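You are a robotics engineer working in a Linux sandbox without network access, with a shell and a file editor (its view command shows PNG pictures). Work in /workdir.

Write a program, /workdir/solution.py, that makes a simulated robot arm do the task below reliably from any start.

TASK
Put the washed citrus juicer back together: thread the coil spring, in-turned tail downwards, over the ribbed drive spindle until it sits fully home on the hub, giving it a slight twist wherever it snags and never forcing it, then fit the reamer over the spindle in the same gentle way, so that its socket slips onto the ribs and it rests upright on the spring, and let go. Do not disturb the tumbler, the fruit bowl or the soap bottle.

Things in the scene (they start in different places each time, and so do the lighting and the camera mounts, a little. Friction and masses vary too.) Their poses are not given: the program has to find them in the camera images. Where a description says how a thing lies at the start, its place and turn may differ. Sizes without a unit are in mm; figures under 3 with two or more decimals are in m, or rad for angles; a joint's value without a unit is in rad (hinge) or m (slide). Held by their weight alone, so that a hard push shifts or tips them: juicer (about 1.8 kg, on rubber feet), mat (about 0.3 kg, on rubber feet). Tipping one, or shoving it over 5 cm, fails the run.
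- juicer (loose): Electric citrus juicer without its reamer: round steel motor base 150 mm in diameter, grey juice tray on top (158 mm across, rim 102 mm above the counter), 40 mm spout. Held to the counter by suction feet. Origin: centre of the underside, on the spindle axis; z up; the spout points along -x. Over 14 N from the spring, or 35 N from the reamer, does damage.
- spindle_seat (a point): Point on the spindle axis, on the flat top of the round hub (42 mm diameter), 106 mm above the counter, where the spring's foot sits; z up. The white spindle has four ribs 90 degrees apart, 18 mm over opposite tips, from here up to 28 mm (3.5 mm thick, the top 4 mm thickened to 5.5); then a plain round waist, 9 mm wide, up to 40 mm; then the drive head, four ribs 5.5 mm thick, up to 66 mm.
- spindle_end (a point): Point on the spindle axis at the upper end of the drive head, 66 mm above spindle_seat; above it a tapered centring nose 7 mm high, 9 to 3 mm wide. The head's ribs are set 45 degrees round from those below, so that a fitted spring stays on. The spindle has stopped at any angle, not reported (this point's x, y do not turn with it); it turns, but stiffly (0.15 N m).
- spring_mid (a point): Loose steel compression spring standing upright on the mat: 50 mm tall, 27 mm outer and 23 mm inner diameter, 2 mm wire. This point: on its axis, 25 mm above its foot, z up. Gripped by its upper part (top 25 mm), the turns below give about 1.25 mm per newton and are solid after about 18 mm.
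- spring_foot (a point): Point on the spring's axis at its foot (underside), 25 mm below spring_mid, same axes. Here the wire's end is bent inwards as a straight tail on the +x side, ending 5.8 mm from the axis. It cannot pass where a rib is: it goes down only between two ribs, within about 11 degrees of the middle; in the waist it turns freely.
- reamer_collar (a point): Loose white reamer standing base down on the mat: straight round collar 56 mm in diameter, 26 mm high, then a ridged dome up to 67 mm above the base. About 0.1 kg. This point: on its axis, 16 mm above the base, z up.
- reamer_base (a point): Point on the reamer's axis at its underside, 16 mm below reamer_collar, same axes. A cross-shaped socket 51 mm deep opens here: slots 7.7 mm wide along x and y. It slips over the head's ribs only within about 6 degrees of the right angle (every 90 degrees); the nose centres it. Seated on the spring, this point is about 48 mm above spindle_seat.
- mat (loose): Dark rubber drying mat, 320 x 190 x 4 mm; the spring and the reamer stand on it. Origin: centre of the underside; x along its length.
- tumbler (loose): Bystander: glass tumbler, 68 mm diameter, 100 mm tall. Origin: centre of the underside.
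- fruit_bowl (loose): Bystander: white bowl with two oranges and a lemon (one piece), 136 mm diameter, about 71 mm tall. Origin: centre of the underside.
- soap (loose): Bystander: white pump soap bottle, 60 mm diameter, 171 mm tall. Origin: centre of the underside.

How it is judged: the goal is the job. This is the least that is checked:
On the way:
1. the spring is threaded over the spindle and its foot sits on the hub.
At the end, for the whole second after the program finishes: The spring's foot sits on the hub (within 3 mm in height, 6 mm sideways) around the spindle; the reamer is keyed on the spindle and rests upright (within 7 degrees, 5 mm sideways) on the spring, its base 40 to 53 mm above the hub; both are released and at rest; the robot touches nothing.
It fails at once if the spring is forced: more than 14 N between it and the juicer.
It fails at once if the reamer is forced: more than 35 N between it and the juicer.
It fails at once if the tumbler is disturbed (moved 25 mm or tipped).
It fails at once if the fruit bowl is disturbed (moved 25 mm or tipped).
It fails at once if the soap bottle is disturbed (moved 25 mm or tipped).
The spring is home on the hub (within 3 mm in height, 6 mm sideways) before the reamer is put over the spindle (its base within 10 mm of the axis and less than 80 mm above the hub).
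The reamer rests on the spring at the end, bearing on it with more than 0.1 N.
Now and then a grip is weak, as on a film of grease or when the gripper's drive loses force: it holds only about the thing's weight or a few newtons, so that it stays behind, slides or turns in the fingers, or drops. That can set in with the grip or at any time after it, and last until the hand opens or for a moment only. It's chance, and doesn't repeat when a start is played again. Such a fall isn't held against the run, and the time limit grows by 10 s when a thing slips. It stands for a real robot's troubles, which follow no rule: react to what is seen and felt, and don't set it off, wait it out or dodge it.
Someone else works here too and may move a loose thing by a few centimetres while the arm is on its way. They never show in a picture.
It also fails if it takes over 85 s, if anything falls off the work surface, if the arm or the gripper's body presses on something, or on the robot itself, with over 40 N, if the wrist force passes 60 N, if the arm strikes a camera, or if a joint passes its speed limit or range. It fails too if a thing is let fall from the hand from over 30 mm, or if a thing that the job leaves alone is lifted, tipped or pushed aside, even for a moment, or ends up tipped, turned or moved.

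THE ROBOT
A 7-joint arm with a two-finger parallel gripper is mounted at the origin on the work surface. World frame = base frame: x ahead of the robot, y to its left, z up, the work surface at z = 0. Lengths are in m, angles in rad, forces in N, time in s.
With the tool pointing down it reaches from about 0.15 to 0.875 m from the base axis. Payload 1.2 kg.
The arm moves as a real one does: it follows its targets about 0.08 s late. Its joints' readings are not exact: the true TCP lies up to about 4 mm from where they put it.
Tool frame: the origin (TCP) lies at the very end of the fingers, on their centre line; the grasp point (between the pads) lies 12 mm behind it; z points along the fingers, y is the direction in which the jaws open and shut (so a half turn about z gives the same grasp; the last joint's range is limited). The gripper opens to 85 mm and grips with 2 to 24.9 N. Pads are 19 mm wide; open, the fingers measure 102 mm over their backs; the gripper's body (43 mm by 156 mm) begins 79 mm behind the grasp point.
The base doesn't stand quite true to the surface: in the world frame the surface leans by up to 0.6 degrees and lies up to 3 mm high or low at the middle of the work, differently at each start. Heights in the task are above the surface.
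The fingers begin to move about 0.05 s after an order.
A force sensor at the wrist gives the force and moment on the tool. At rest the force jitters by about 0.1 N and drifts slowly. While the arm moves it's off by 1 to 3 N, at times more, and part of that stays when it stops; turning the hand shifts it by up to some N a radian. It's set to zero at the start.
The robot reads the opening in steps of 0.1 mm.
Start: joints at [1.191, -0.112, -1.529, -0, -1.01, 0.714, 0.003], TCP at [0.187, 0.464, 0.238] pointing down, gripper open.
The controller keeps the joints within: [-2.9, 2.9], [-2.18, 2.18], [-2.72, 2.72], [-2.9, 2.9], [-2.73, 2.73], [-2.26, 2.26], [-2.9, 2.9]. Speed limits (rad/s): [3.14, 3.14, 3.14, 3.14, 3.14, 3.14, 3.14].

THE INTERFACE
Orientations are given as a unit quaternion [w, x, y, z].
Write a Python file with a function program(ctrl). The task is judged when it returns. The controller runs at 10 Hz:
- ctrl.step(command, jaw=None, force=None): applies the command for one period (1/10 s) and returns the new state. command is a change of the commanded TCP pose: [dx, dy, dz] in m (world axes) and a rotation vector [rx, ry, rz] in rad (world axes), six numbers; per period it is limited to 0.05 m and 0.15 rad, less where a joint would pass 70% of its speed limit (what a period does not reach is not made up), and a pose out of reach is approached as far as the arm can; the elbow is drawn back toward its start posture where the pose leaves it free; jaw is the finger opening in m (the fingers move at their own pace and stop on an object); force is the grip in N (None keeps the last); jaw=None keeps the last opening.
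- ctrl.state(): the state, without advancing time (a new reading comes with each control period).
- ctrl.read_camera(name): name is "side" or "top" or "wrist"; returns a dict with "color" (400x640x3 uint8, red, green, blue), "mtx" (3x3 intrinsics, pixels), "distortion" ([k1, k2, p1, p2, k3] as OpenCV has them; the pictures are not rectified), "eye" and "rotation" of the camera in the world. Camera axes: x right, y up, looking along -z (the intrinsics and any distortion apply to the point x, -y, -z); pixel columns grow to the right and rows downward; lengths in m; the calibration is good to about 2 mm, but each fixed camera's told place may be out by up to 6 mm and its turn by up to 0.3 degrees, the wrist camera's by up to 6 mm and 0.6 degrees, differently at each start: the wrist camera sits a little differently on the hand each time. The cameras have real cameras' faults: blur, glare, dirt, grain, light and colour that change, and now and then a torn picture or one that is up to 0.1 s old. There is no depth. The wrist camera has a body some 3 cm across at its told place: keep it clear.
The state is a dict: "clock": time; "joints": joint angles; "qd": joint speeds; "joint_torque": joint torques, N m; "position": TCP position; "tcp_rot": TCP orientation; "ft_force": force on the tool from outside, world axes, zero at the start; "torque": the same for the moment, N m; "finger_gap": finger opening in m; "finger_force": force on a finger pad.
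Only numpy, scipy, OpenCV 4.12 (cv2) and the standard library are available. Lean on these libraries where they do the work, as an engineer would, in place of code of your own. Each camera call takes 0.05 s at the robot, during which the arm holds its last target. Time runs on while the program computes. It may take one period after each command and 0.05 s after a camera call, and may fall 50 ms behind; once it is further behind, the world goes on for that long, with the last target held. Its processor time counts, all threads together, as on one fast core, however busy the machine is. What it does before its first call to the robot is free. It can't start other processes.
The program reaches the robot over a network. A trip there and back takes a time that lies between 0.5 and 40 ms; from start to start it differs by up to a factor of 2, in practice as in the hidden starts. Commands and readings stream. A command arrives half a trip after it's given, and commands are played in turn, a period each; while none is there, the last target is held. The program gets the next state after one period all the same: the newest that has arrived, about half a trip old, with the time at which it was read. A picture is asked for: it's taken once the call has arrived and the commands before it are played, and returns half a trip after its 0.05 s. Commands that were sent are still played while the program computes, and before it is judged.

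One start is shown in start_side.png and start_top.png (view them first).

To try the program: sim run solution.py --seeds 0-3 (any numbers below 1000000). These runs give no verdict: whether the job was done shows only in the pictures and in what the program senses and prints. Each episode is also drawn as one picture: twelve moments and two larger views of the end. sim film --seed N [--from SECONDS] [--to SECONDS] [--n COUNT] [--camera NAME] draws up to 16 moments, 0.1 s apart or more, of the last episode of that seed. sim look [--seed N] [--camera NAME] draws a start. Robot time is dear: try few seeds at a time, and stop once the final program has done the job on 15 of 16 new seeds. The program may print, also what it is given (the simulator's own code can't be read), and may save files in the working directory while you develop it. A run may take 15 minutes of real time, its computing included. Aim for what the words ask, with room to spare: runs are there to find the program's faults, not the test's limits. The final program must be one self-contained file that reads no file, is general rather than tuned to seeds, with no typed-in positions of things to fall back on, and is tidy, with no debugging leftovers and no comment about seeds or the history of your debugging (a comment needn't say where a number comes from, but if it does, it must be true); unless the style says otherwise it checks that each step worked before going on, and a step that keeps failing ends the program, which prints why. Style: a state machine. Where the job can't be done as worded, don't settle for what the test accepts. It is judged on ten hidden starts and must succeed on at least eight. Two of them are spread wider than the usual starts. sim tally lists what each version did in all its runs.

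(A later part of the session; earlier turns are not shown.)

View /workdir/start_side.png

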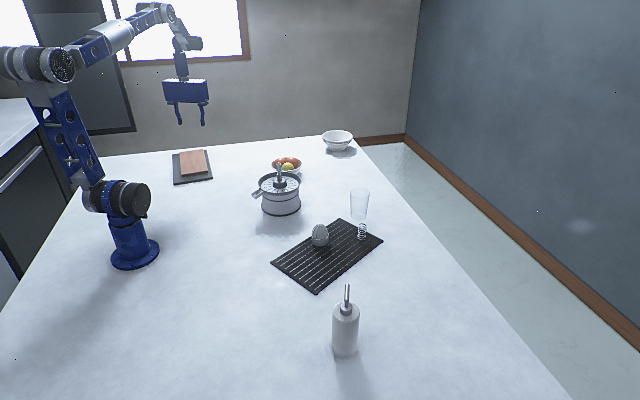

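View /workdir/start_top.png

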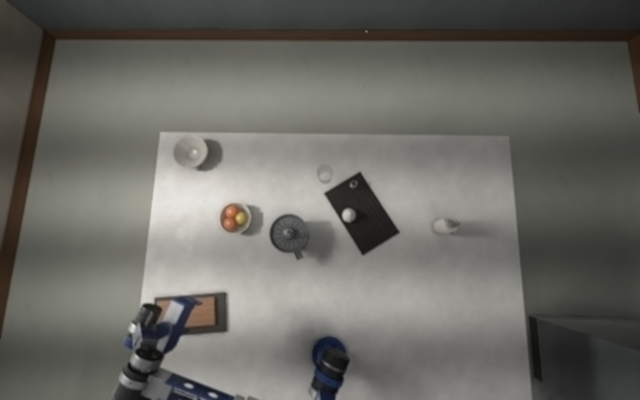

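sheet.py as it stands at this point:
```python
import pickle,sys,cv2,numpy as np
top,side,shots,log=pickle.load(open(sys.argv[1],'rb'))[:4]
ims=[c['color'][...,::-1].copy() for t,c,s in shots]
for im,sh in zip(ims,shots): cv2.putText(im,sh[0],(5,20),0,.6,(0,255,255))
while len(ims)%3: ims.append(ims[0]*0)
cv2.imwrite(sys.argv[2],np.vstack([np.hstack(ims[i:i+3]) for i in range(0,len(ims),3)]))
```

```bash
cd /workdir; cat > solution.py <<'E'
"""Put the citrus juicer back together: spring over the spindle, then the reamer on top."""
import cv2
import numpy as np
from scipy import optimize
from scipy.spatial.transform import Rotation

cv2.setNumThreads(1)

UP = np.array([0.0, 0.0, 1.0])
MAT_SIZE, MAT_TOP = np.array([0.320, 0.190]), 0.004
RIM_RADIUS, RIM_HEIGHT = 0.079, 0.102
SLOTS, SLOT_RADIUS, SLOT_LENGTH, SLOT_WIDTH, SLOT_HEIGHT = 16, 0.0452, 0.026, 0.0028, 0.0875
SEAT_HEIGHT = 0.106
LOWER_RIBS_TOP, HEAD_TOP, NOSE_TOP = 0.028, 0.066, 0.073
OPEN = 0.085

def turn(axis, angle):
    return Rotation.from_euler(axis, angle).as_matrix()

def matrix(quat):
    return Rotation.from_quat(quat, scalar_first=True).as_matrix()

def hand(yaw, pitch=0.0):
    return turn("z", yaw) @ np.diag([-1.0, 1.0, -1.0]) @ turn("y", pitch)

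def span(half, cell):
    n = round(half / cell)
    return np.arange(-n, n + 1) * cell

def grid(xs, ys, z=0.0):
    x, y = np.meshgrid(xs, ys, indexing="ij")
    return np.dstack([x, y, np.full_like(x, z)])

def circle(radius, z, n=48):
    angles = np.arange(n) * 2 * np.pi / n
    return np.c_[radius * np.cos(angles), radius * np.sin(angles), np.full(n, z)]

def at_height(point, z):
    return np.array([point[0], point[1], z])

def azimuth(point):
    return np.arctan2(point[1], point[0])

class Part:
    def __init__(self, name, profile, grip_height, grip_force, opening, ring=None):
        self.name = name
        self.body = np.vstack([circle(r, z) for r, z in profile])
        self.width, self.height = 2 * profile[0][0], profile[-1][1]
        self.grip_height, self.grip_force, self.opening, self.ring = grip_height, grip_force, opening, ring

SPRING = Part("spring", [(0.0135, 0.001), (0.0135, 0.049)], 0.029, 14.0, 0.050, ring=circle(0.0115, 0.049, 36))
REAMER = Part("reamer", [(0.028, 0.0), (0.028, 0.026), (0.0248, 0.036), (0.0209, 0.046), (0.0162, 0.054), (0.0115, 0.061), (0.002, 0.067)], 0.008, 20.0, OPEN)

def read(image, pixels):
    pixels = pixels.astype(np.float32)
    return cv2.remap(image, pixels[..., 0], pixels[..., 1], cv2.INTER_LINEAR, borderMode=cv2.BORDER_REPLICATE)

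class View:
    def __init__(self, shot):
        self.color = shot["color"]
        self.gray = cv2.cvtColor(self.color, cv2.COLOR_RGB2GRAY).astype(np.float32)
        self.mtx = np.array(shot["mtx"], float)
        self.dist = np.array(shot["distortion"], float)
        self.eye = np.array(shot["eye"], float)
        self.rot = matrix(shot["rotation"]) @ np.diag([1.0, -1.0, -1.0])
        self.blurred = {}

    def changed(self, mount=np.zeros(6), rot=np.eye(3), shift=0.0):
        view = object.__new__(View)
        view.__dict__.update(self.__dict__)
        view.eye = rot @ (self.eye + self.rot @ mount[:3]) + shift
        view.rot = rot @ self.rot @ Rotation.from_rotvec(mount[3:]).as_matrix()
        return view

    def project(self, points):
        p = (points - self.eye) @ self.rot
        xy = p[..., :2] / np.maximum(p[..., 2:], 1e-3)
        r2 = np.minimum(xy[..., :1] ** 2 + xy[..., 1:] ** 2, 2.0)
        k1, k2, _, _, k3 = self.dist
        return xy * (1 + r2 * (k1 + r2 * (k2 + r2 * k3))) * self.mtx.diagonal()[:2] + self.mtx[:2, 2]

    def sample(self, points, image=None):
        return read(self.gray if image is None else image, self.project(points))

    def log(self, blur):
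        if blur not in self.blurred:
            self.blurred[blur] = np.log(cv2.GaussianBlur(self.gray, (0, 0), blur) + 20)
        return self.blurred[blur]

def peak(score):
    _, best, _, (j, i) = cv2.minMaxLoc(score)
    place = np.array([i, j], float)
    if 0 < i < score.shape[0] - 1 and 0 < j < score.shape[1] - 1:
        for axis, (a, b) in enumerate((score[[i - 1, i + 1], j], score[i, [j - 1, j + 1]])):
            place[axis] += 0.5 * (a - b) / min(a + b - 2 * best, -1e-9)
    return best, place

def best_point(score, points):
    _, best, _, (j, i) = cv2.minMaxLoc(score)
    return best, points[i, j]

def find_mat(view, points, angles):
    cell = points[1, 0, 0] - points[0, 0, 0]
    value = view.sample(points, view.color).max(axis=2)
    small = cv2.resize(value, None, fx=0.25, fy=0.25, interpolation=cv2.INTER_AREA)
    ground = cv2.morphologyEx(small, cv2.MORPH_CLOSE, np.ones((round(0.095 / cell),) * 2))
    ground = cv2.resize(cv2.GaussianBlur(ground, (0, 0), 2), value.shape[::-1]).astype(np.float32)
    dark = np.clip(1 - value / (ground + 1), 0, 1)
    offsets = grid(span(0.21, cell), span(0.21, cell))
    found = []
    for angle in angles:
        outside = (np.abs(offsets @ turn("z", angle))[..., :2] - MAT_SIZE / 2).max(axis=2)
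        inner = outside < 0
        border, outer = inner & (outside > -0.015), ~inner & (outside < 0.015)
        kernel = 0.5 * inner / inner.sum() + 0.5 * border / border.sum() - outer / outer.sum()
        found.append((*best_point(cv2.filter2D(dark, -1, kernel), points), angle))
    return max(found, key=lambda f: f[0])

def find_juicer(view):
    cell = 0.003
    points = grid(np.arange(0.2, 0.85, cell), np.arange(-0.55, 0.55, cell), RIM_HEIGHT)
    log = np.log(view.sample(points) + 10)
    gx, gy = cv2.Sobel(log, -1, 0, 1) / 8, cv2.Sobel(log, -1, 1, 0) / 8
    size = np.hypot(gx, gy) + 0.01
    cos2, sin2 = (gx * gx - gy * gy) / size ** 2, 2 * gx * gy / size ** 2
    offsets = grid(span(0.09, cell), span(0.09, cell))
    radius, angle = np.linalg.norm(offsets, axis=2), np.arctan2(offsets[..., 1], offsets[..., 0])
    ring, spokes = np.abs(radius - RIM_RADIUS) < 0.004, np.abs(radius - SLOT_RADIUS) < SLOT_LENGTH / 2
    kernel = ring / ring.sum() - spokes / spokes.sum()
    score = cv2.filter2D(cos2, -1, kernel * np.cos(2 * angle)) + cv2.filter2D(sin2, -1, kernel * np.sin(2 * angle))
    return best_point(score, points)

def find_slots(view, near):
    cell = 0.001
    points = at_height(near, SLOT_HEIGHT) + grid(span(0.13, cell), span(0.13, cell))
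    log = cv2.GaussianBlur(np.log(view.sample(points) + 10), (0, 0), 0.8)
    lines = np.minimum(cv2.morphologyEx(log, cv2.MORPH_BLACKHAT, np.ones((7, 7))), 0.3)
    offsets = grid(span(0.06, cell), span(0.06, cell))
    band = np.abs(np.linalg.norm(offsets, axis=2) - SLOT_RADIUS) < SLOT_LENGTH / 2
    wave = band * np.exp(1j * SLOTS * np.arctan2(offsets[..., 1], offsets[..., 0]))
    response = cv2.filter2D(lines, -1, wave.real) + 1j * cv2.filter2D(lines, -1, wave.imag)
    _, _, _, (j, i) = cv2.minMaxLoc(np.abs(response))
    centre, phase = points[i, j], np.angle(response[i, j]) / SLOTS
    cell = 0.0005
    shape = np.abs(grid(span(SLOT_LENGTH / 2 + 0.003, cell), span(0.0035, cell)))
    template = (shape[..., 0] > SLOT_LENGTH / 2) | (shape[..., 1] > SLOT_WIDTH / 2)
    template = cv2.GaussianBlur(template.astype(np.float32), (0, 0), 1.2)
    patch = grid(span(SLOT_LENGTH / 2 + 0.007, cell), span(0.0065, cell)) + [SLOT_RADIUS, 0, 0]
    angles, pixels = [], []
    for angle in phase + np.arange(SLOTS) * 2 * np.pi / SLOTS:
        rot = turn("z", angle)
        score = cv2.matchTemplate(np.log(view.sample(centre + patch @ rot.T) + 10), template, cv2.TM_CCOEFF_NORMED)
        match, place = peak(score)
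        if match > 0.75:
            shift = (place - (np.array(score.shape) - 1) / 2) * cell
            angles.append(angle)
            pixels.append(view.project(centre + rot @ [SLOT_RADIUS + shift[0], shift[1], 0]))
    return centre, np.array(angles), np.array(pixels)

def slot_errors(view, angles, pixels, centre, phase, tilt=np.eye(3)):
    pitch = 2 * np.pi / SLOTS
    angles = phase + np.round((angles - phase) / pitch) * pitch
    model = SLOT_RADIUS * np.c_[np.cos(angles), np.sin(angles), 0 * angles]
    return (view.project(centre + model @ tilt.T) - pixels).ravel()

def calibrate(sightings, centre):
    def errors(x):
        tilt = Rotation.from_rotvec([x[9], x[10], 0]).as_matrix()
        slots = [slot_errors(view.changed(x[:6]), angles, pixels, x[6:9], x[11], tilt) for view, angles, pixels in sightings]
        return np.concatenate(slots + [0.2 * x[:3] / 0.003, 0.2 * x[3:6] / 0.006, 0.2 * x[9:11] / 0.008])
    start = np.r_[np.zeros(6), centre, 0, 0, sightings[0][1][0]]
    fit = optimize.least_squares(errors, start, loss="soft_l1", f_scale=0.3, x_scale=0.001, max_nfev=30)
    x = fit.x
    return x[:6], x[6:9], Rotation.from_rotvec([x[9], x[10], 0]).as_matrix(), np.percentile(np.abs(fit.fun), 80)

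def fingertip_offset(view, gap):
    """view in tool frame"""
    zs = span(0.009, 0.00025)
    ends = []
    for side in (-1, 1):
        points = np.array([[[-0.0098, side * (gap / 2 + y), z] for y in (0.0045, 0.0053, 0.0061)] for z in zs])
        color = view.sample(points, view.color).mean(axis=1)
        blue = (color[:, 2] - color[:, 0]) / (color[:, 2] + color[:, 0] + 10)
        drop = np.convolve(blue, np.r_[-np.ones(10), 0, np.ones(10)] / 10, "valid")
        if drop.max() > 0.06:
            ends.append(zs[10 + drop.argmax()])
    return ends

def outline(view, points, n=72):
    uv = view.project(points)
    hull = cv2.convexHull(uv.astype(np.float32), returnPoints=False).ravel()
    hull = np.append(hull, hull[0])
    length = np.r_[0, np.cumsum(np.linalg.norm(np.diff(uv[hull], axis=0), axis=1))]
    even = np.linspace(0, length[-1], n, endpoint=False)
    edge = np.column_stack([np.interp(even, length, points[hull, k]) for k in range(3)])
    uv = view.project(edge)
    along = np.roll(uv, -1, axis=0) - np.roll(uv, 1, axis=0)
    return edge, along[:, ::-1] * [1, -1] / np.linalg.norm(along, axis=1, keepdims=True)

def match(view, part, base, shifts, reach, rot=np.eye(3)):
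    edge, normals = outline(view, base + part.body @ rot.T)
    if part.ring is not None:
        ring, outward = outline(view, base + part.ring @ rot.T, 36)
        edge, normals = np.vstack([edge, ring]), np.vstack([normals, -outward])
    uv = view.project(edge + shifts[:, None])
    log = view.log(reach / 2)
    return np.tanh((read(log, uv - reach * normals) - read(log, uv + reach * normals)) / 0.5).mean(axis=1)

def fit_part(views, part, base, stages):
    for half, half_z, cell, reach in stages:
        shifts = np.stack(np.meshgrid(span(half, cell), span(half, cell), span(half_z, cell)), -1).reshape(-1, 3)
        score = np.mean([match(view, part, base, shifts, reach) for view in views], axis=0)
        base = base + shifts[score.argmax()]
    return score.max(), base

WIDE = [(0.04, 0, 0.002, 2.5), (0.005, 0, 0.001, 1.5), (0.0015, 0, 0.00025, 1.2)]
STEREO = [(0.002, 0.006, 0.001, 1.5), (0.00075, 0.0015, 0.00025, 1.2)]

def spot_on_mat(view, mat, angle):
    cell = 0.0015
    rot = turn("z", angle)
    flat = grid(span(MAT_SIZE[0] / 2 - 0.008, cell), span(MAT_SIZE[1] / 2 - 0.008, cell))
    points = mat + flat @ rot.T
    log = view.sample(points, view.log(0.8))
    def lifted(p, z):
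        return view.eye + (p - view.eye) * (z - view.eye[2]) / (p[2] - view.eye[2]) - [0, 0, z - MAT_TOP]
    _, seen = best_point(cv2.GaussianBlur(log, (0, 0), 0.015 / cell), points)
    busy = np.minimum(np.abs(cv2.Sobel(log, -1, 0, 1)) / 8, 0.1)
    busy[np.linalg.norm(points - seen, axis=2) < 0.048] = 0
    _, coil = best_point(cv2.GaussianBlur(busy, (0, 0), 0.009 / cell, borderType=cv2.BORDER_CONSTANT), points)
    return {REAMER: fit_part([view], REAMER, lifted(seen, 0.03), WIDE), SPRING: fit_part([view], SPRING, lifted(coil, 0.03), WIDE)}

class Robot:
    def __init__(self, ctrl):
        self.ctrl = ctrl
        self.mount, self.level, self.shift = np.zeros(6), np.eye(3), np.zeros(3)
        self.tip, self.pitch = np.zeros(3), 0.0
        for _ in range(8):
            self.state = ctrl.step(np.zeros(6))
        self.sent = (np.array(self.state["position"]), matrix(self.state["tcp_rot"]))
        self.pos, self.yaw = self.sent[0], azimuth(-self.sent[1][:, 0])

    @property
    def rot(self):
        return self.level @ matrix(self.state["tcp_rot"])

    @property
    def tcp(self):
        return self.level @ self.state["position"] + self.shift

    @property
    def where(self):
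        return self.tcp + self.rot @ self.tip

    @property
    def force(self):
        return self.level @ self.state["ft_force"]

    @property
    def gap(self):
        return self.state["finger_gap"]

    def set_tip(self, tip):
        self.pos = self.pos + hand(self.yaw, self.pitch) @ (tip - self.tip)
        self.tip = np.array(tip, float)

    def step(self, **jaw):
        rot = hand(self.yaw, self.pitch)
        pos, rot = self.level.T @ (self.pos - rot @ self.tip - self.shift), self.level.T @ rot
        command = np.r_[pos - self.sent[0], Rotation.from_matrix(rot @ self.sent[1].T).as_rotvec()]
        self.state = self.ctrl.step(command, **jaw)
        self.sent = (pos, rot)

    def wait(self, steps, **jaw):
        for _ in range(steps):
            self.step(**jaw)

    def move(self, pos, yaw=None, speed=0.3, **jaw):
        start = np.r_[self.pos, self.yaw]
        change = np.r_[pos, self.yaw if yaw is None else yaw] - start
        distance = np.linalg.norm(change[:3])
        steps = int(np.ceil(10 * max(1.5 * distance / speed, 1.5 * abs(change[3]) / 1.4, np.sqrt(6 * distance / 1.0), 0.1)))
        for u in np.arange(1, steps + 1) / steps:
            now = start + change * u * u * (3 - 2 * u)
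            self.pos, self.yaw = now[:3], now[3]
            self.step(**jaw)

    def look(self, name="wrist", settle=3):
        self.wait(settle)
        view = View(self.ctrl.read_camera(name))
        return view.changed(self.mount if name == "wrist" else np.zeros(6), self.level, self.shift)

    def in_hand(self, view):
        return view.changed(rot=self.rot.T, shift=-self.rot.T @ self.tcp)

def program(ctrl):
    np.set_printoptions(suppress=True, precision=4, linewidth=150)
    r = Robot(ctrl)
    top = r.look("top", 0)
    _, mat, angle = find_mat(top, grid(np.arange(0.1, 0.9, 0.005), np.arange(-0.65, 0.65, 0.005), MAT_TOP), np.radians(np.arange(-90, 90, 4)))
    _, J = find_juicer(top)
    az = azimuth(J); sightings = []; tips=[]
    for dy, z in ((1.2, 0.25), (0, 0.21), (-1.2, 0.21)):
        r.move(at_height(J, z), az + dy)
        v = r.look(); J, an, px = find_slots(v, J); sightings.append((v, an, px)); tips.append((r.in_hand(v), r.gap))
    mount, J, tilt, err = calibrate(sightings, J)
    ends = np.concatenate([fingertip_offset(v.changed(mount), g) for v, g in tips]); print('cal', mount, J, tilt[:, 2], err, ends, [len(s[1]) for s in sightings])
    dz = np.median(ends)
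    mount[:3] -= tips[0][0].rot.T @ UP * dz; J = J + UP * dz
    r.mount, r.level = mount, tilt.T
    r.shift = at_height(J, SLOT_HEIGHT) - r.level @ J
    r.pos = r.level @ r.pos + r.shift
    r.move(at_height(mat - 0.02 * turn('z', angle)[:, 0], 0.25), angle)
    v = r.look()
    sc, mat, angle = find_mat(v, mat + grid(span(0.25, 0.004), span(0.25, 0.004)), angle + np.radians(np.arange(-8, 9, 2)))
    spots = spot_on_mat(v, mat, angle); print('mat', r.state['clock'], sc, mat, angle, list(spots.values()))
    for part in (SPRING, REAMER):
        B = spots[part][1]; yaw = angle
        r.move(at_height(B - hand(yaw) @ [-0.083, -0.019, 0], 0.22 if part is REAMER else 0.11), yaw, jaw=OPEN)
        if part is REAMER: r.move(at_height(r.pos, 0.11))
        v1 = r.look(); sc, B = fit_part([v1], part, B, WIDE); print('over', sc, B)
        r.move(at_height(B, part.height + 0.02))
        v2 = r.look(); print('hover', fit_part([v2], part, B, WIDE)); sc, B = fit_part([v1, v2], part, B, STEREO); print('both', sc, B)
        r.move(B + UP * part.grip_height, speed=0.12, jaw=part.opening); r.wait(3); print('err', r.where - r.pos); f0 = r.force
        for k in range(12):
            r.step(jaw=0.0, force=part.grip_force); print(' grip', round(r.gap, 4), round(r.state['finger_force'], 1), (r.force - f0).round(1))
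        tip = r.rot.T @ (B - r.tcp); tip[1] = 0; r.set_tip(tip); print('tip', tip)
        r.look(settle=0)
        r.move(r.pos + UP * 0.02); r.look(); print('weight', r.force - f0)
        r.move(at_height(r.pos, SEAT_HEIGHT + NOSE_TOP + 0.02))
        r.move(at_height(J, r.pos[2]), az - 0.6)
        v = r.look(); c, an, px = find_slots(v, J)
        fit = optimize.least_squares(lambda x: slot_errors(v, an, px, x[:3], x[3]), np.r_[c, an[0]], loss='soft_l1', f_scale=0.3, x_scale=0.001)
        print('J', len(an), fit.x, J, np.abs(fit.fun).max()); J = fit.x[:3]
        seat = at_height(J, SEAT_HEIGHT)
        r.move(seat + UP * (NOSE_TOP + 0.003), speed=0.05); r.wait(4); f0 = r.force; r.look(settle=0); y0 = r.yaw
        for k in range(220):
            f = r.force - f0; h = r.where[2] - seat[2]
            print(' t %.2f h %.1f cmd %.1f yaw %.0f' % (r.state['clock'], h * 1e3, (r.pos[2] - seat[2]) * 1e3, np.degrees(r.yaw - y0)), f.round(1), ((r.where - seat)[:2] * 1e3).round(1), round(r.state['torque'][2], 3), round(r.gap * 1e3, 1))
            if part is SPRING:
                if h < 0.003 and f[2] > 2 or h < -0.006: break
                if f[2] < 2.5: r.pos = r.pos - UP * 0.0015
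                else: r.yaw += np.radians(3)
            else:
                if h < 0.0485: break
                if h < 0.063: r.pos = r.pos - UP * 0.0015 * (f[2] < 6)
                else:
                    r.pos = r.pos - UP * np.clip((5 - f[2]) * 0.0001, -0.001, 0.0006)
                    if f[2] > 2.5: r.yaw += np.radians(2.5)
            if r.yaw - y0 > 2.8: break
            r.step()
        r.look(settle=2); print('end', r.force - f0, r.where - seat)
        if part is SPRING: r.move(seat); r.wait(2)
        r.wait(5, jaw=part.opening); r.look(settle=0)
        r.set_tip(np.zeros(3)); r.move(at_height(seat, 0.20 if part is SPRING else 0.24), speed=0.15); r.look()
        r.move(at_height(seat, 0.24))
E
cat > rec.py <<'E'

_program = program
def program(ctrl):
    import pickle, time, os
    class Rec:
        def __init__(s): s.log=[]; s.shots=[]; s.last=None
        def step(s,c,**k):
            st=ctrl.step(c,**k); s.log.append((np.array(c),k,st)); s.last=st; return st
        def state(s): return ctrl.state()
        def read_camera(s,n):
            c=ctrl.read_camera(n); s.shots.append(('%d %s %.1f'%(len(s.shots),n,s.last['clock'] if s.last else 0),c,s.last)); return c
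    r=Rec(); name='d/r_%d_%d.pkl'%(time.time(),os.getpid()); print('REC',name)
    try: _program(r)
    finally: pickle.dump((None,None,r.shots,r.log),open(name,'wb'))
E
cat solution.py rec.py > dev.py; sim run dev.py --seeds 2 > out.txt; cat out.txt; python3 sheet.py $(ls -t d/r_* | head -1) s0.png
```

View /workdir/s0.png

```text
seed 2: ran (55.13 s, 0.07 s of it while the program computed)
  peaks (forces smoothed over 0.04 s; joint_speed as a share of its limit): {'wrist_N': 17.29, 'joint_speed': 0.44}; upsets: ['juicer was moved 19 mm at 20.5 s']
  printed:
    REC d/r_1799215361_6119.pkl
    cal [-0.0001 -0.0047 -0.0012 -0.002  -0.0066 -0.0025] [0.5149 0.2608 0.0838] [0.0065 0.0031 1.    ] 0.2898042007774903 [-0.0005  0.0003 -0.0003  0.     -0.0013 -0.0008] [13, 12, 12]
    mat 9.0167 0.5651264786720276 [ 0.566 -0.14   0.004] 0.03490658503988659 [(np.float32(0.80781066), array([ 0.5504, -0.162 ,  0.004 ])), (np.float32(0.64778686), array([ 0.6808, -0.1417,  0.004 ]))]
    over 0.72806805 [ 0.6805 -0.1419  0.004 ]
    hover (np.float32(0.58695894), array([ 0.6815, -0.1414,  0.004 ]))
    both 0.63757 [ 0.6805 -0.1417  0.002 ]
    err [0.0013 0.0026 0.0046]
     grip 0.0478 0.0 [ 0.  -0.5 -0.4]
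     grip 0.0369 0.0 [-0.3 -0.3 -0.5]
     grip 0.0256 14.0 [ 0.1 -0.4  0.4]
     grip 0.0256 14.0 [0.1 0.  0. ]
     grip 0.0256 14.0 [-0.2 -0.1  0.1]
     grip 0.0256 14.0 [ 0.  -0.4  0. ]
     grip 0.0256 14.0 [-0.1 -0.1  0.2]
     grip 0.0256 14.0 [-0.1 -0.1  0. ]
     grip 0.0256 14.0 [-0.2 -0.2  0.2]
     grip 0.0256 14.0 [-0.1 -0.3  0.4]
     grip 0.0256 14.0 [-0.1 -0.3  0.2]
     grip 0.0256 14.0 [-0.3 -0.5  0.2]
    tip [0.0017 0.     0.0333]
    weight [ 0.1606  0.052  -0.9051]
    J 12 [ 0.5149  0.2607  0.0878 -0.1058] [0.5149 0.2608 0.0835] 0.7942181221624764
     t 19.10 h 80.7 cmd 76.0 yaw 0 [0. 0. 0.] [1.6 2.6] 0.011 25.6
     t 19.26 h 80.3 cmd 74.5 yaw 0 [-0.1 -0.3  0.2] [1.6 2.6] 0.005 25.6
     t 19.36 h 78.9 cmd 73.0 yaw 0 [ 0.1 -0.  -0.3] [1.5 2.6] -0.005 25.6
     t 19.46 h 77.5 cmd 71.5 yaw 0 [ 0.2 -0.1 -0.3] [1.5 2.6] 0.006 25.6
     t 19.56 h 76.1 cmd 70.0 yaw 0 [ 0.2 -0.1 -0.4] [1.5 2.6] 0.013 25.6
     t 19.66 h 74.5 cmd 68.5 yaw 0 [ 0.4 -0.2 -0.1] [1.5 2.6] 0.015 25.6
     t 19.76 h 72.9 cmd 67.0 yaw 0 [ 0.1 -0.4  0.3] [1.5 2.6] 0.001 25.6
     t 19.86 h 71.4 cmd 65.5 yaw 0 [-0.2 -0.4 -0.2] [1.5 2.6] 0.02 25.6
     t 19.96 h 69.9 cmd 64.0 yaw 0 [ 0.1  0.3 -0.4] [1.5 2.6] 0.005 25.6
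     t 20.06 h 68.4 cmd 62.5 yaw 0 [-0.1 -0.   0.1] [1.5 2.6] 0.012 25.6
     t 20.16 h 66.9 cmd 61.0 yaw 0 [ 0.1 -0.2  0.5] [1.5 2.6] 0.012 25.6
     t 20.26 h 65.8 cmd 59.5 yaw 0 [ 0.2 -0.2  1.2] [1.6 2.6] 0.013 25.6
     t 20.36 h 64.7 cmd 58.0 yaw 0 [-0.  -0.6  1.9] [1.6 2.6] 0.008 25.6
     t 20.46 h 63.4 cmd 56.5 yaw 0 [-0.1 -0.   3.1] [1.9 2.6] 0.002 25.6
     t 20.56 h 62.3 cmd 56.5 yaw 3 [-0.4 -0.2  3.4] [1.3 2.6] -0.009 25.6
     t 20.66 h 62.2 cmd 56.5 yaw 6 [-0.2  0.   4.1] [1.4 2.4] -0.003 25.6
     t 20.76 h 62.1 cmd 56.5 yaw 9 [0.  0.1 4. ] [1.6 2.5] -0.005 25.6
     t 20.86 h 62.1 cmd 56.5 yaw 12 [-0.4 -1.2  3.3] [1.7 2.5] -0.003 25.6
     t 20.96 h 62.1 cmd 56.5 yaw 15 [ 0.6 -1.4  3.8] [1.7 2.7] -0.003 25.6
     t 21.06 h 62.0 cmd 56.5 yaw 18 [-0.1  0.1  4.1] [1.8 2.7] 0.009 25.6
     t 21.16 h 62.0 cmd 56.5 yaw 21 [-0.6 -0.6  3. ] [1.8 2.7] -0.005 25.6
     t 21.26 h 61.9 cmd 56.5 yaw 24 [-0.9  0.5  3.5] [1.7 2.6] -0.012 25.6
     t 21.36 h 61.9 cmd 56.5 yaw 27 [-0.7 -0.2  4.2] [1.8 2.4] -0.005 25.6
     t 21.46 h 61.9 cmd 56.5 yaw 30 [-0.4 -1.   3.7] [1.8 2.3] -0.003 25.6
     t 21.56 h 61.9 cmd 56.5 yaw 33 [-0.3 -0.7  3.4] [1.8 2.2] -0.006 25.6
     t 21.66 h 61.9 cmd 56.5 yaw 36 [-0.8 -0.6  4.4] [1.9 2. ] 0.001 25.6
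     t 21.76 h 61.9 cmd 56.5 yaw 39 [ 0.  -1.1  3.9] [2.  1.9] -0.002 25.6
     t 21.86 h 61.9 cmd 56.5 yaw 42 [ 0.6 -1.3  4.1] [2.1 1.8] -0.008 25.6
     t 21.96 h 61.9 cmd 56.5 yaw 45 [-0.2 -1.3  3.9] [2.1 1.8] -0.007 25.6
     t 22.06 h 61.9 cmd 56.5 yaw 48 [ 0.7 -0.9  4.2] [2.  1.8] -0.008 25.6
     t 22.16 h 61.8 cmd 56.5 yaw 51 [-0.6 -0.9  4.5] [1.9 2. ] -0.007 25.6
     t 22.26 h 61.9 cmd 56.5 yaw 54 [-0.1 -1.5  3.7] [1.9 2.3] -0.004 25.6
     t 22.36 h 61.9 cmd 56.5 yaw 57 [ 0.4 -0.3  3.9] [1.9 2.3] -0.002 25.6
     t 22.46 h 61.9 cmd 56.5 yaw 60 [-0.1 -0.9  3.9] [2.  2.3] 0.0 25.6
     t 22.56 h 61.9 cmd 56.5 yaw 63 [ 0.5 -0.8  3.5] [2.  2.2] -0.007 25.6
     t 22.66 h 61.9 cmd 56.5 yaw 66 [ 0.1 -0.9  3.7] [2.1 2.2] -0.008 25.6
     t 22.76 h 61.9 cmd 56.5 yaw 69 [-0.6 -1.   3.9] [2.2 2.1] -0.008 25.6
     t 22.86 h 61.9 cmd 56.5 yaw 72 [-0.3 -0.2  3.5] [2.3 2. ] -0.011 25.6
     t 22.96 h 61.9 cmd 56.5 yaw 75 [-0.7  0.1  2.7] [2.3 1.9] -0.012 25.6
     t 23.06 h 61.7 cmd 56.5 yaw 78 [ 0.2 -0.5  3.5] [2.3 1.8] -0.013 25.6
     t 23.16 h 61.6 cmd 56.5 yaw 81 [ 0.2 -0.5  4.5] [2.  1.9] -0.009 25.6
     t 23.26 h 61.5 cmd 56.5 yaw 84 [ 0.2 -0.5  3.3] [1.8 2.1] -0.009 25.6
     t 23.36 h 61.4 cmd 56.5 yaw 87 [0.4 0.3 4.3] [1.6 2.3] -0.01 25.6
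     t 23.46 h 61.3 cmd 56.5 yaw 90 [ 0.2 -0.1  4.6] [1.6 2.5] -0.003 25.6
     t 23.56 h 61.2 cmd 56.5 yaw 93 [ 1.  -0.4  4.2] [1.6 2.4] -0.01 25.6
     t 23.66 h 61.0 cmd 56.5 yaw 96 [ 0.7 -0.1  4. ] [1.6 2.4] -0.008 25.6
     t 23.76 h 60.9 cmd 56.5 yaw 99 [0.7 0.5 4.5] [1.5 2.3] -0.011 25.6
     t 23.86 h 60.8 cmd 56.5 yaw 102 [ 0.7 -0.4  4.7] [1.4 2.2] -0.009 25.6
     t 23.96 h 60.6 cmd 56.5 yaw 105 [-0.1 -0.7  4.4] [1.3 2.1] -0.005 25.6
     t 24.06 h 60.5 cmd 56.5 yaw 108 [ 0.3 -0.3  4.4] [1.2 2.1] -0.015 25.6
     t 24.16 h 60.3 cmd 56.5 yaw 111 [0.4 0.1 4.4] [1.  2.1] -0.012 25.6
     t 24.26 h 60.2 cmd 56.5 yaw 114 [-0.  -0.2  4.1] [0.7 2.3] -0.013 25.6
     t 24.36 h 59.9 cmd 56.5 yaw 117 [-0.7  0.1  4.2] [-0.   2.8] -0.015 25.6
     t 24.46 h 59.7 cmd 56.5 yaw 120 [-0.2 -0.3  5. ] [-0.5  2.9] -0.017 25.6
     t 24.56 h 59.5 cmd 56.5 yaw 123 [ 0.1 -0.5  5.1] [-0.8  3. ] -0.015 25.6
     t 24.66 h 59.4 cmd 56.5 yaw 126 [-0.1  0.1  4.7] [-1.   2.9] -0.016 25.6
     t 24.76 h 59.4 cmd 56.5 yaw 129 [-0.2  0.7  3.9] [-0.8  3. ] -0.021 25.6
     t 24.86 h 59.5 cmd 56.5 yaw 132 [-0.5  0.5  4.6] [-0.8  3.1] -0.015 25.6
     t 24.96 h 59.5 cmd 56.5 yaw 135 [0.  1.6 4. ] [-0.8  3.1] -0.018 25.6
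     t 25.06 h 59.5 cmd 56.5 yaw 138 [-0.8  0.8  4.2] [-0.7  3.1] -0.028 25.6
     t 25.16 h 59.4 cmd 56.5 yaw 141 [-0.   1.1  4.2] [-0.7  3.1] -0.02 25.6
     t 25.26 h 59.4 cmd 56.5 yaw 144 [0.2 0.1 3.5] [-0.8  3.1] -0.017 25.6
     t 25.36 h 59.3 cmd 56.5 yaw 147 [-1.3  0.1  4.2] [-1.  3.] -0.03 25.6
     t 25.46 h 59.3 cmd 56.5 yaw 150 [-1.1  0.2  4.3] [-1.3  2.9] -0.028 25.6
     t 25.56 h 59.3 cmd 56.5 yaw 153 [-0.6 -0.1  5.1] [-1.4  2.8] -0.026 25.6
     t 25.66 h 59.3 cmd 56.5 yaw 156 [-0.5  0.4  5.3] [-1.3  2.7] -0.021 25.6
     t 25.76 h 59.3 cmd 56.5 yaw 159 [ 0.5 -0.2  4.9] [-1.2  2.7] -0.019 25.6
    end [-0.4177  0.1127  4.7069] [-0.001   0.0024  0.0594]
    over 0.7775665 [ 0.5499 -0.1635  0.004 ]
    hover (np.float32(0.748188), array([ 0.5506, -0.163 ,  0.004 ]))
    both 0.77343774 [ 0.5499 -0.1633  0.0023]
    err [0.0012 0.0029 0.0047]
     grip 0.0825 0.0 [ 0.   0.3 -0.1]
     grip 0.0716 0.0 [0.3 0.1 0.1]
     grip 0.0589 0.2 [ 0.1 -0.2  0. ]
     grip 0.0551 20.0 [-0.  -0.3 -0. ]
     grip 0.0551 20.0 [0.2 0.  0.3]
     grip 0.0551 20.0 [ 0.1 -0.   0.3]
     grip 0.0551 20.0 [0.  0.  0.4]
     grip 0.0551 20.0 [0.1 0.  0.7]
     grip 0.0551 20.0 [ 0.2 -0.1  0.9]
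     grip 0.0551 20.0 [ 0.2 -0.   0.9]
     grip 0.0551 20.0 [ 0.1 -0.2  1. ]
     grip 0.0551 20.0 [ 0.1 -0.1  1.5]
    tip [0.0016 0.     0.0127]
    weight [-0.1022  0.1831 -0.7405]
    J 11 [ 0.5364  0.2483  0.0878 -0.0929] [0.5149 0.2607 0.0878] 0.8006920112269427
     t 42.67 h 80.8 cmd 76.0 yaw 0 [0. 0. 0.] [1.4 2.6] 0.008 55.1
     t 42.83 h 80.8 cmd 75.5 yaw 0 [ 0.   0.2 -0.2] [1.4 2.6] 0.004 55.1
     t 42.93 h 80.8 cmd 75.0 yaw 0 [-0.1  0.1 -0.3] [1.5 2.8] 0.006 55.1
     t 43.03 h 80.8 cmd 74.5 yaw 0 [-0.   0.  -0.1] [1.9 3. ] 0.004 55.1
     t 43.13 h 80.6 cmd 73.9 yaw 0 [0.  0.2 0.2] [2.2 3.1] 0.014 55.1
     t 43.23 h 80.6 cmd 73.5 yaw 0 [ 0.3  0.2 -0.3] [2.5 3.2] 0.0 55.1
     t 43.33 h 80.0 cmd 72.9 yaw 0 [ 0.   0.5 -0.2] [2.5 3.2] 0.01 55.1
     t 43.43 h 78.8 cmd 72.4 yaw 0 [ 0.5  0.8 -0.4] [1.9 3. ] 0.018 55.1
     t 43.53 h 77.7 cmd 71.9 yaw 0 [0.  0.3 0.2] [1.6 2.9] 0.004 55.1
     t 43.63 h 76.8 cmd 71.4 yaw 0 [ 0.3  0.4 -0. ] [1.4 2.8] 0.005 55.1
     t 43.73 h 76.1 cmd 70.9 yaw 0 [ 0.   0.5 -0.1] [1.3 2.7] 0.008 55.1
     t 43.83 h 75.6 cmd 70.4 yaw 0 [ 0.3  0.5 -0.1] [1.2 2.7] 0.006 55.1
     t 43.93 h 75.0 cmd 69.9 yaw 0 [ 0.4  0.  -0.3] [1.2 2.7] 0.009 55.1
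     t 44.03 h 74.5 cmd 69.3 yaw 0 [ 0.2  0.1 -0.1] [1.2 2.7] 0.007 55.1
     t 44.13 h 73.9 cmd 68.8 yaw 0 [ 0.3  0.  -0.3] [1.2 2.7] 0.002 55.1
     t 44.23 h 73.4 cmd 68.3 yaw 0 [-0.   0.2 -0.6] [1.2 2.7] 0.004 55.1
     t 44.33 h 72.9 cmd 67.7 yaw 0 [ 0.1  0.4 -0.3] [1.2 2.7] 0.007 55.1
     t 44.43 h 72.3 cmd 67.2 yaw 0 [-0.1  0.5 -0.2] [1.2 2.7] 0.01 55.1
     t 44.53 h 71.8 cmd 66.7 yaw 0 [-0.2  0.2 -0.1] [1.2 2.7] 0.007 55.1
     t 44.63 h 71.3 cmd 66.2 yaw 0 [-0.   0.4 -0.3] [1.2 2.7] 0.009 55.1
     t 44.73 h 70.8 cmd 65.6 yaw 0 [ 0.1  0.6 -0.1] [1.2 2.7] 0.01 55.1
     t 44.83 h 70.3 cmd 65.1 yaw 0 [-0.1  0.2 -0.1] [1.3 2.7] 0.011 55.1
     t 44.93 h 69.8 cmd 64.6 yaw 0 [-0.1 -0.2 -0.2] [1.4 2.7] 0.011 55.1
     t 45.03 h 69.3 cmd 64.1 yaw 0 [-0.1 -0.1 -0. ] [1.5 2.5] 0.008 55.1
     t 45.13 h 68.7 cmd 63.6 yaw 0 [0.3 0.4 0.1] [1.5 2.1] 0.014 55.1
     t 45.23 h 68.2 cmd 63.1 yaw 0 [-0.4 -0.   0.3] [1.5 1.9] 0.01 55.1
     t 45.33 h 68.1 cmd 62.6 yaw 0 [-0.1  0.2  1.2] [1.5 1.9] 0.018 55.1
     t 45.43 h 68.1 cmd 62.3 yaw 0 [0.  0.3 2.1] [1.5 1.9] 0.017 55.1
     t 45.53 h 68.0 cmd 62.0 yaw 0 [ 0.  -0.1  3. ] [1.5 1.9] 0.016 55.1
     t 45.63 h 68.0 cmd 61.8 yaw 3 [-0.7 -0.6  4.5] [1.5 1.9] -0.0 55.1
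     t 45.73 h 68.0 cmd 61.7 yaw 5 [-0.4 -0.5  4.6] [1.5 2. ] -0.005 55.1
     t 45.83 h 68.0 cmd 61.7 yaw 8 [-1.5  0.1  5.4] [1.5 2.1] -0.002 55.1
     t 45.93 h 68.0 cmd 61.7 yaw 10 [-0.8  0.2  5.3] [1.4 2.3] -0.006 55.1
     t 46.03 h 68.0 cmd 61.8 yaw 12 [-0.8 -0.5  5.5] [1.4 2.4] -0.006 55.1
     t 46.13 h 68.0 cmd 61.8 yaw 15 [-0.8 -0.1  5.9] [1.4 2.6] -0.004 55.1
     t 46.23 h 68.0 cmd 61.9 yaw 18 [-0.7 -0.2  5.1] [1.3 2.8] -0.001 55.1
     t 46.33 h 68.0 cmd 61.9 yaw 20 [-1.  -0.2  4.5] [1.2 3. ] -0.009 55.1
     t 46.43 h 68.0 cmd 61.9 yaw 22 [-1.3 -1.5  5.6] [1.1 3.1] -0.003 55.1
     t 46.53 h 68.0 cmd 61.9 yaw 25 [-0.7 -0.5  5. ] [1.  3.2] -0.012 55.1
     t 46.63 h 68.0 cmd 61.9 yaw 28 [-0.7 -1.1  4.9] [0.9 3.5] -0.001 55.1
     t 46.73 h 67.9 cmd 61.9 yaw 30 [-0.9 -0.6  5.4] [0.8 3.7] -0.009 55.1
     t 46.83 h 67.9 cmd 61.9 yaw 32 [-1.2 -0.4  5.3] [0.7 3.9] -0.007 55.1
     t 46.93 h 67.9 cmd 62.0 yaw 35 [ 0.5 -1.   4.9] [0.5 4.1] -0.003 55.1
     t 47.03 h 67.9 cmd 62.0 yaw 38 [0.4 0.2 5.8] [0.3 4.3] -0.009 55.1
     t 47.13 h 67.9 cmd 62.0 yaw 40 [-0.6  0.2  4.5] [0.2 4.5] -0.016 55.1
     t 47.23 h 67.9 cmd 62.0 yaw 42 [-0.6  0.2  5.2] [0.  4.7] -0.012 55.1
     t 47.33 h 67.9 cmd 62.0 yaw 45 [-1.1 -0.4  5.6] [-0.2  4.8] -0.019 55.1
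     t 47.43 h 67.9 cmd 62.1 yaw 47 [-1.5 -0.6  6.4] [-0.4  5. ] -0.012 55.1
     t 47.53 h 67.9 cmd 62.2 yaw 50 [-1.8 -0.2  6.9] [-0.6  5.1] -0.026 55.1
     t 47.63 h 67.9 cmd 62.4 yaw 52 [-2.  -0.2  6.8] [-0.8  5.1] -0.016 55.1
     t 47.73 h 67.9 cmd 62.6 yaw 55 [-2.  -0.2  7.2] [-1.   5.2] -0.022 55.1
     t 47.83 h 67.9 cmd 62.8 yaw 57 [-1.9 -0.5  7.7] [-1.3  5.2] -0.011 55.1
     t 47.93 h 67.9 cmd 63.1 yaw 60 [-2.1  0.9  7.5] [-1.5  5.1] -0.025 55.1
     t 48.03 h 67.9 cmd 63.3 yaw 62 [-1.7 -0.6  7.9] [-1.7  5. ] -0.028 55.1
     t 48.13 h 67.9 cmd 63.6 yaw 65 [-1.7 -1.   8.2] [-1.9  4.8] -0.018 55.1
     t 48.23 h 67.9 cmd 63.9 yaw 67 [-2.4 -0.6  8.2] [-2.1  4.6] -0.025 55.1
     t 48.33 h 67.9 cmd 64.3 yaw 70 [-1.9 -0.3  8.8] [-2.2  4.3] -0.022 55.1
     t 48.43 h 67.9 cmd 64.6 yaw 72 [-1.5 -0.1  8. ] [-2.3  4.1] -0.023 55.1
     t 48.53 h 68.0 cmd 64.9 yaw 75 [-1.5 -0.4  7.1] [-2.4  3.8] -0.024 55.1
     t 48.63 h 68.0 cmd 65.2 yaw 77 [-1.6  0.6  6. ] [-2.4  3.5] -0.009 55.1
     t 48.73 h 68.0 cmd 65.3 yaw 80 [-1.5  0.1  5.8] [-2.5  3.3] -0.02 55.1
     t 48.83 h 68.1 cmd 65.3 yaw 82 [-1.5 -0.2  5.9] [-2.5  3. ] -0.016 55.1
     t 48.93 h 68.1 cmd 65.4 yaw 85 [-1.1  0.2  4.9] [-2.4  2.7] -0.013 55.1
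     t 49.03 h 68.1 cmd 65.4 yaw 87 [-1.2  0.1  5.9] [-2.3  2.5] -0.007 55.1
     t 49.13 h 68.1 cmd 65.5 yaw 90 [-0.7  0.6  4.9] [-2.1  2.1] -0.01 55.1
     t 49.23 h 68.1 cmd 65.5 yaw 92 [-0.4 -0.1  4.5] [-1.7  1.7] -0.007 55.1
     t 49.33 h 68.1 cmd 65.5 yaw 95 [0.6 0.4 3.8] [-0.9  1.4] 0.0 55.1
     t 49.43 h 68.0 cmd 65.3 yaw 97 [1.2 0.5 3.9] [-0.5  1.1] -0.01 55.1
     t 49.53 h 68.0 cmd 65.2 yaw 100 [1.3 0.1 4.4] [-0.3  1.1] -0.006 55.1
     t 49.63 h 68.0 cmd 65.2 yaw 102 [0.8 0.6 4.5] [-0.2  1.2] -0.007 55.1
     t 49.73 h 68.0 cmd 65.1 yaw 105 [1.1 1.  4.2] [-0.1  1.2] -0.006 55.1
     t 49.83 h 68.0 cmd 65.0 yaw 107 [0.8 0.7 4.4] [0.  1.3] -0.013 55.1
     t 49.93 h 68.0 cmd 65.0 yaw 110 [1.  0.5 3.8] [0.1 1.3] -0.013 55.1
     t 50.03 h 68.0 cmd 64.9 yaw 112 [ 0.4 -0.5  3.8] [0.1 1.4] -0.014 55.1
     t 50.13 h 68.0 cmd 64.7 yaw 115 [0.9 1.  4.1] [0.2 1.4] -0.007 55.1
     t 50.23 h 67.9 cmd 64.7 yaw 117 [ 0.8 -0.   4.9] [0.2 1.5] -0.013 55.1
     t 50.33 h 67.9 cmd 64.7 yaw 120 [0.6 0.1 5.3] [0.3 1.6] -0.015 55.1
     t 50.43 h 67.9 cmd 64.7 yaw 122 [0.6 0.5 4.8] [0.3 1.6] -0.008 55.1
     t 50.53 h 67.9 cmd 64.7 yaw 125 [0.2 0.8 4.7] [0.3 1.7] -0.014 55.1
     t 50.63 h 67.9 cmd 64.6 yaw 127 [0.4 0.1 4.4] [0.2 1.8] -0.007 55.1
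     t 50.73 h 67.8 cmd 64.6 yaw 130 [0.6 0.6 3.8] [0.1 1.9] -0.017 55.1
     t 50.83 h 67.8 cmd 64.4 yaw 132 [0.2 1.4 4.4] [0.  2.1] -0.015 55.1
     t 50.93 h 67.8 cmd 64.4 yaw 135 [0.9 0.1 4.6] [-0.1  2.3] -0.022 55.1
     t 51.03 h 67.7 cmd 64.3 yaw 137 [0.8 0.6 4.9] [-0.3  2.4] -0.014 55.1
     t 51.13 h 67.7 cmd 64.3 yaw 140 [0.7 1.  4.4] [-0.4  2.6] -0.005 55.1
     t 51.23 h 67.7 cmd 64.3 yaw 142 [-0.3  1.   4.9] [-0.6  2.8] -0.014 55.1
     t 51.33 h 67.7 cmd 64.3 yaw 145 [0.2 1.  5.1] [-0.7  2.8] -0.019 55.1
     t 51.43 h 67.7 cmd 64.3 yaw 147 [0.2 0.7 5.6] [-0.8  2.9] -0.021 55.1
     t 51.53 h 67.7 cmd 64.3 yaw 150 [-0.2  0.9  4.7] [-1.  3.] -0.013 55.1
     t 51.63 h 67.8 cmd 64.3 yaw 152 [-0.7  0.2  5.9] [-1.1  3.1] -0.014 55.1
     t 51.73 h 67.8 cmd 64.4 yaw 155 [-0.2  1.2  5.8] [-1.3  3.1] -0.025 55.1
     t 51.83 h 67.8 cmd 64.5 yaw 157 [-0.1  1.5  4.7] [-1.5  3.1] -0.011 55.1
     t 51.93 h 67.8 cmd 64.4 yaw 160 [-0.3  0.9  5.3] [-1.6  3.1] -0.02 55.1
    end [0.0202 0.397  5.3382] [-0.0018  0.0029  0.0679]
seed 2 drawn, picture: /workdir/pics/film_5_2.png
1 run
```

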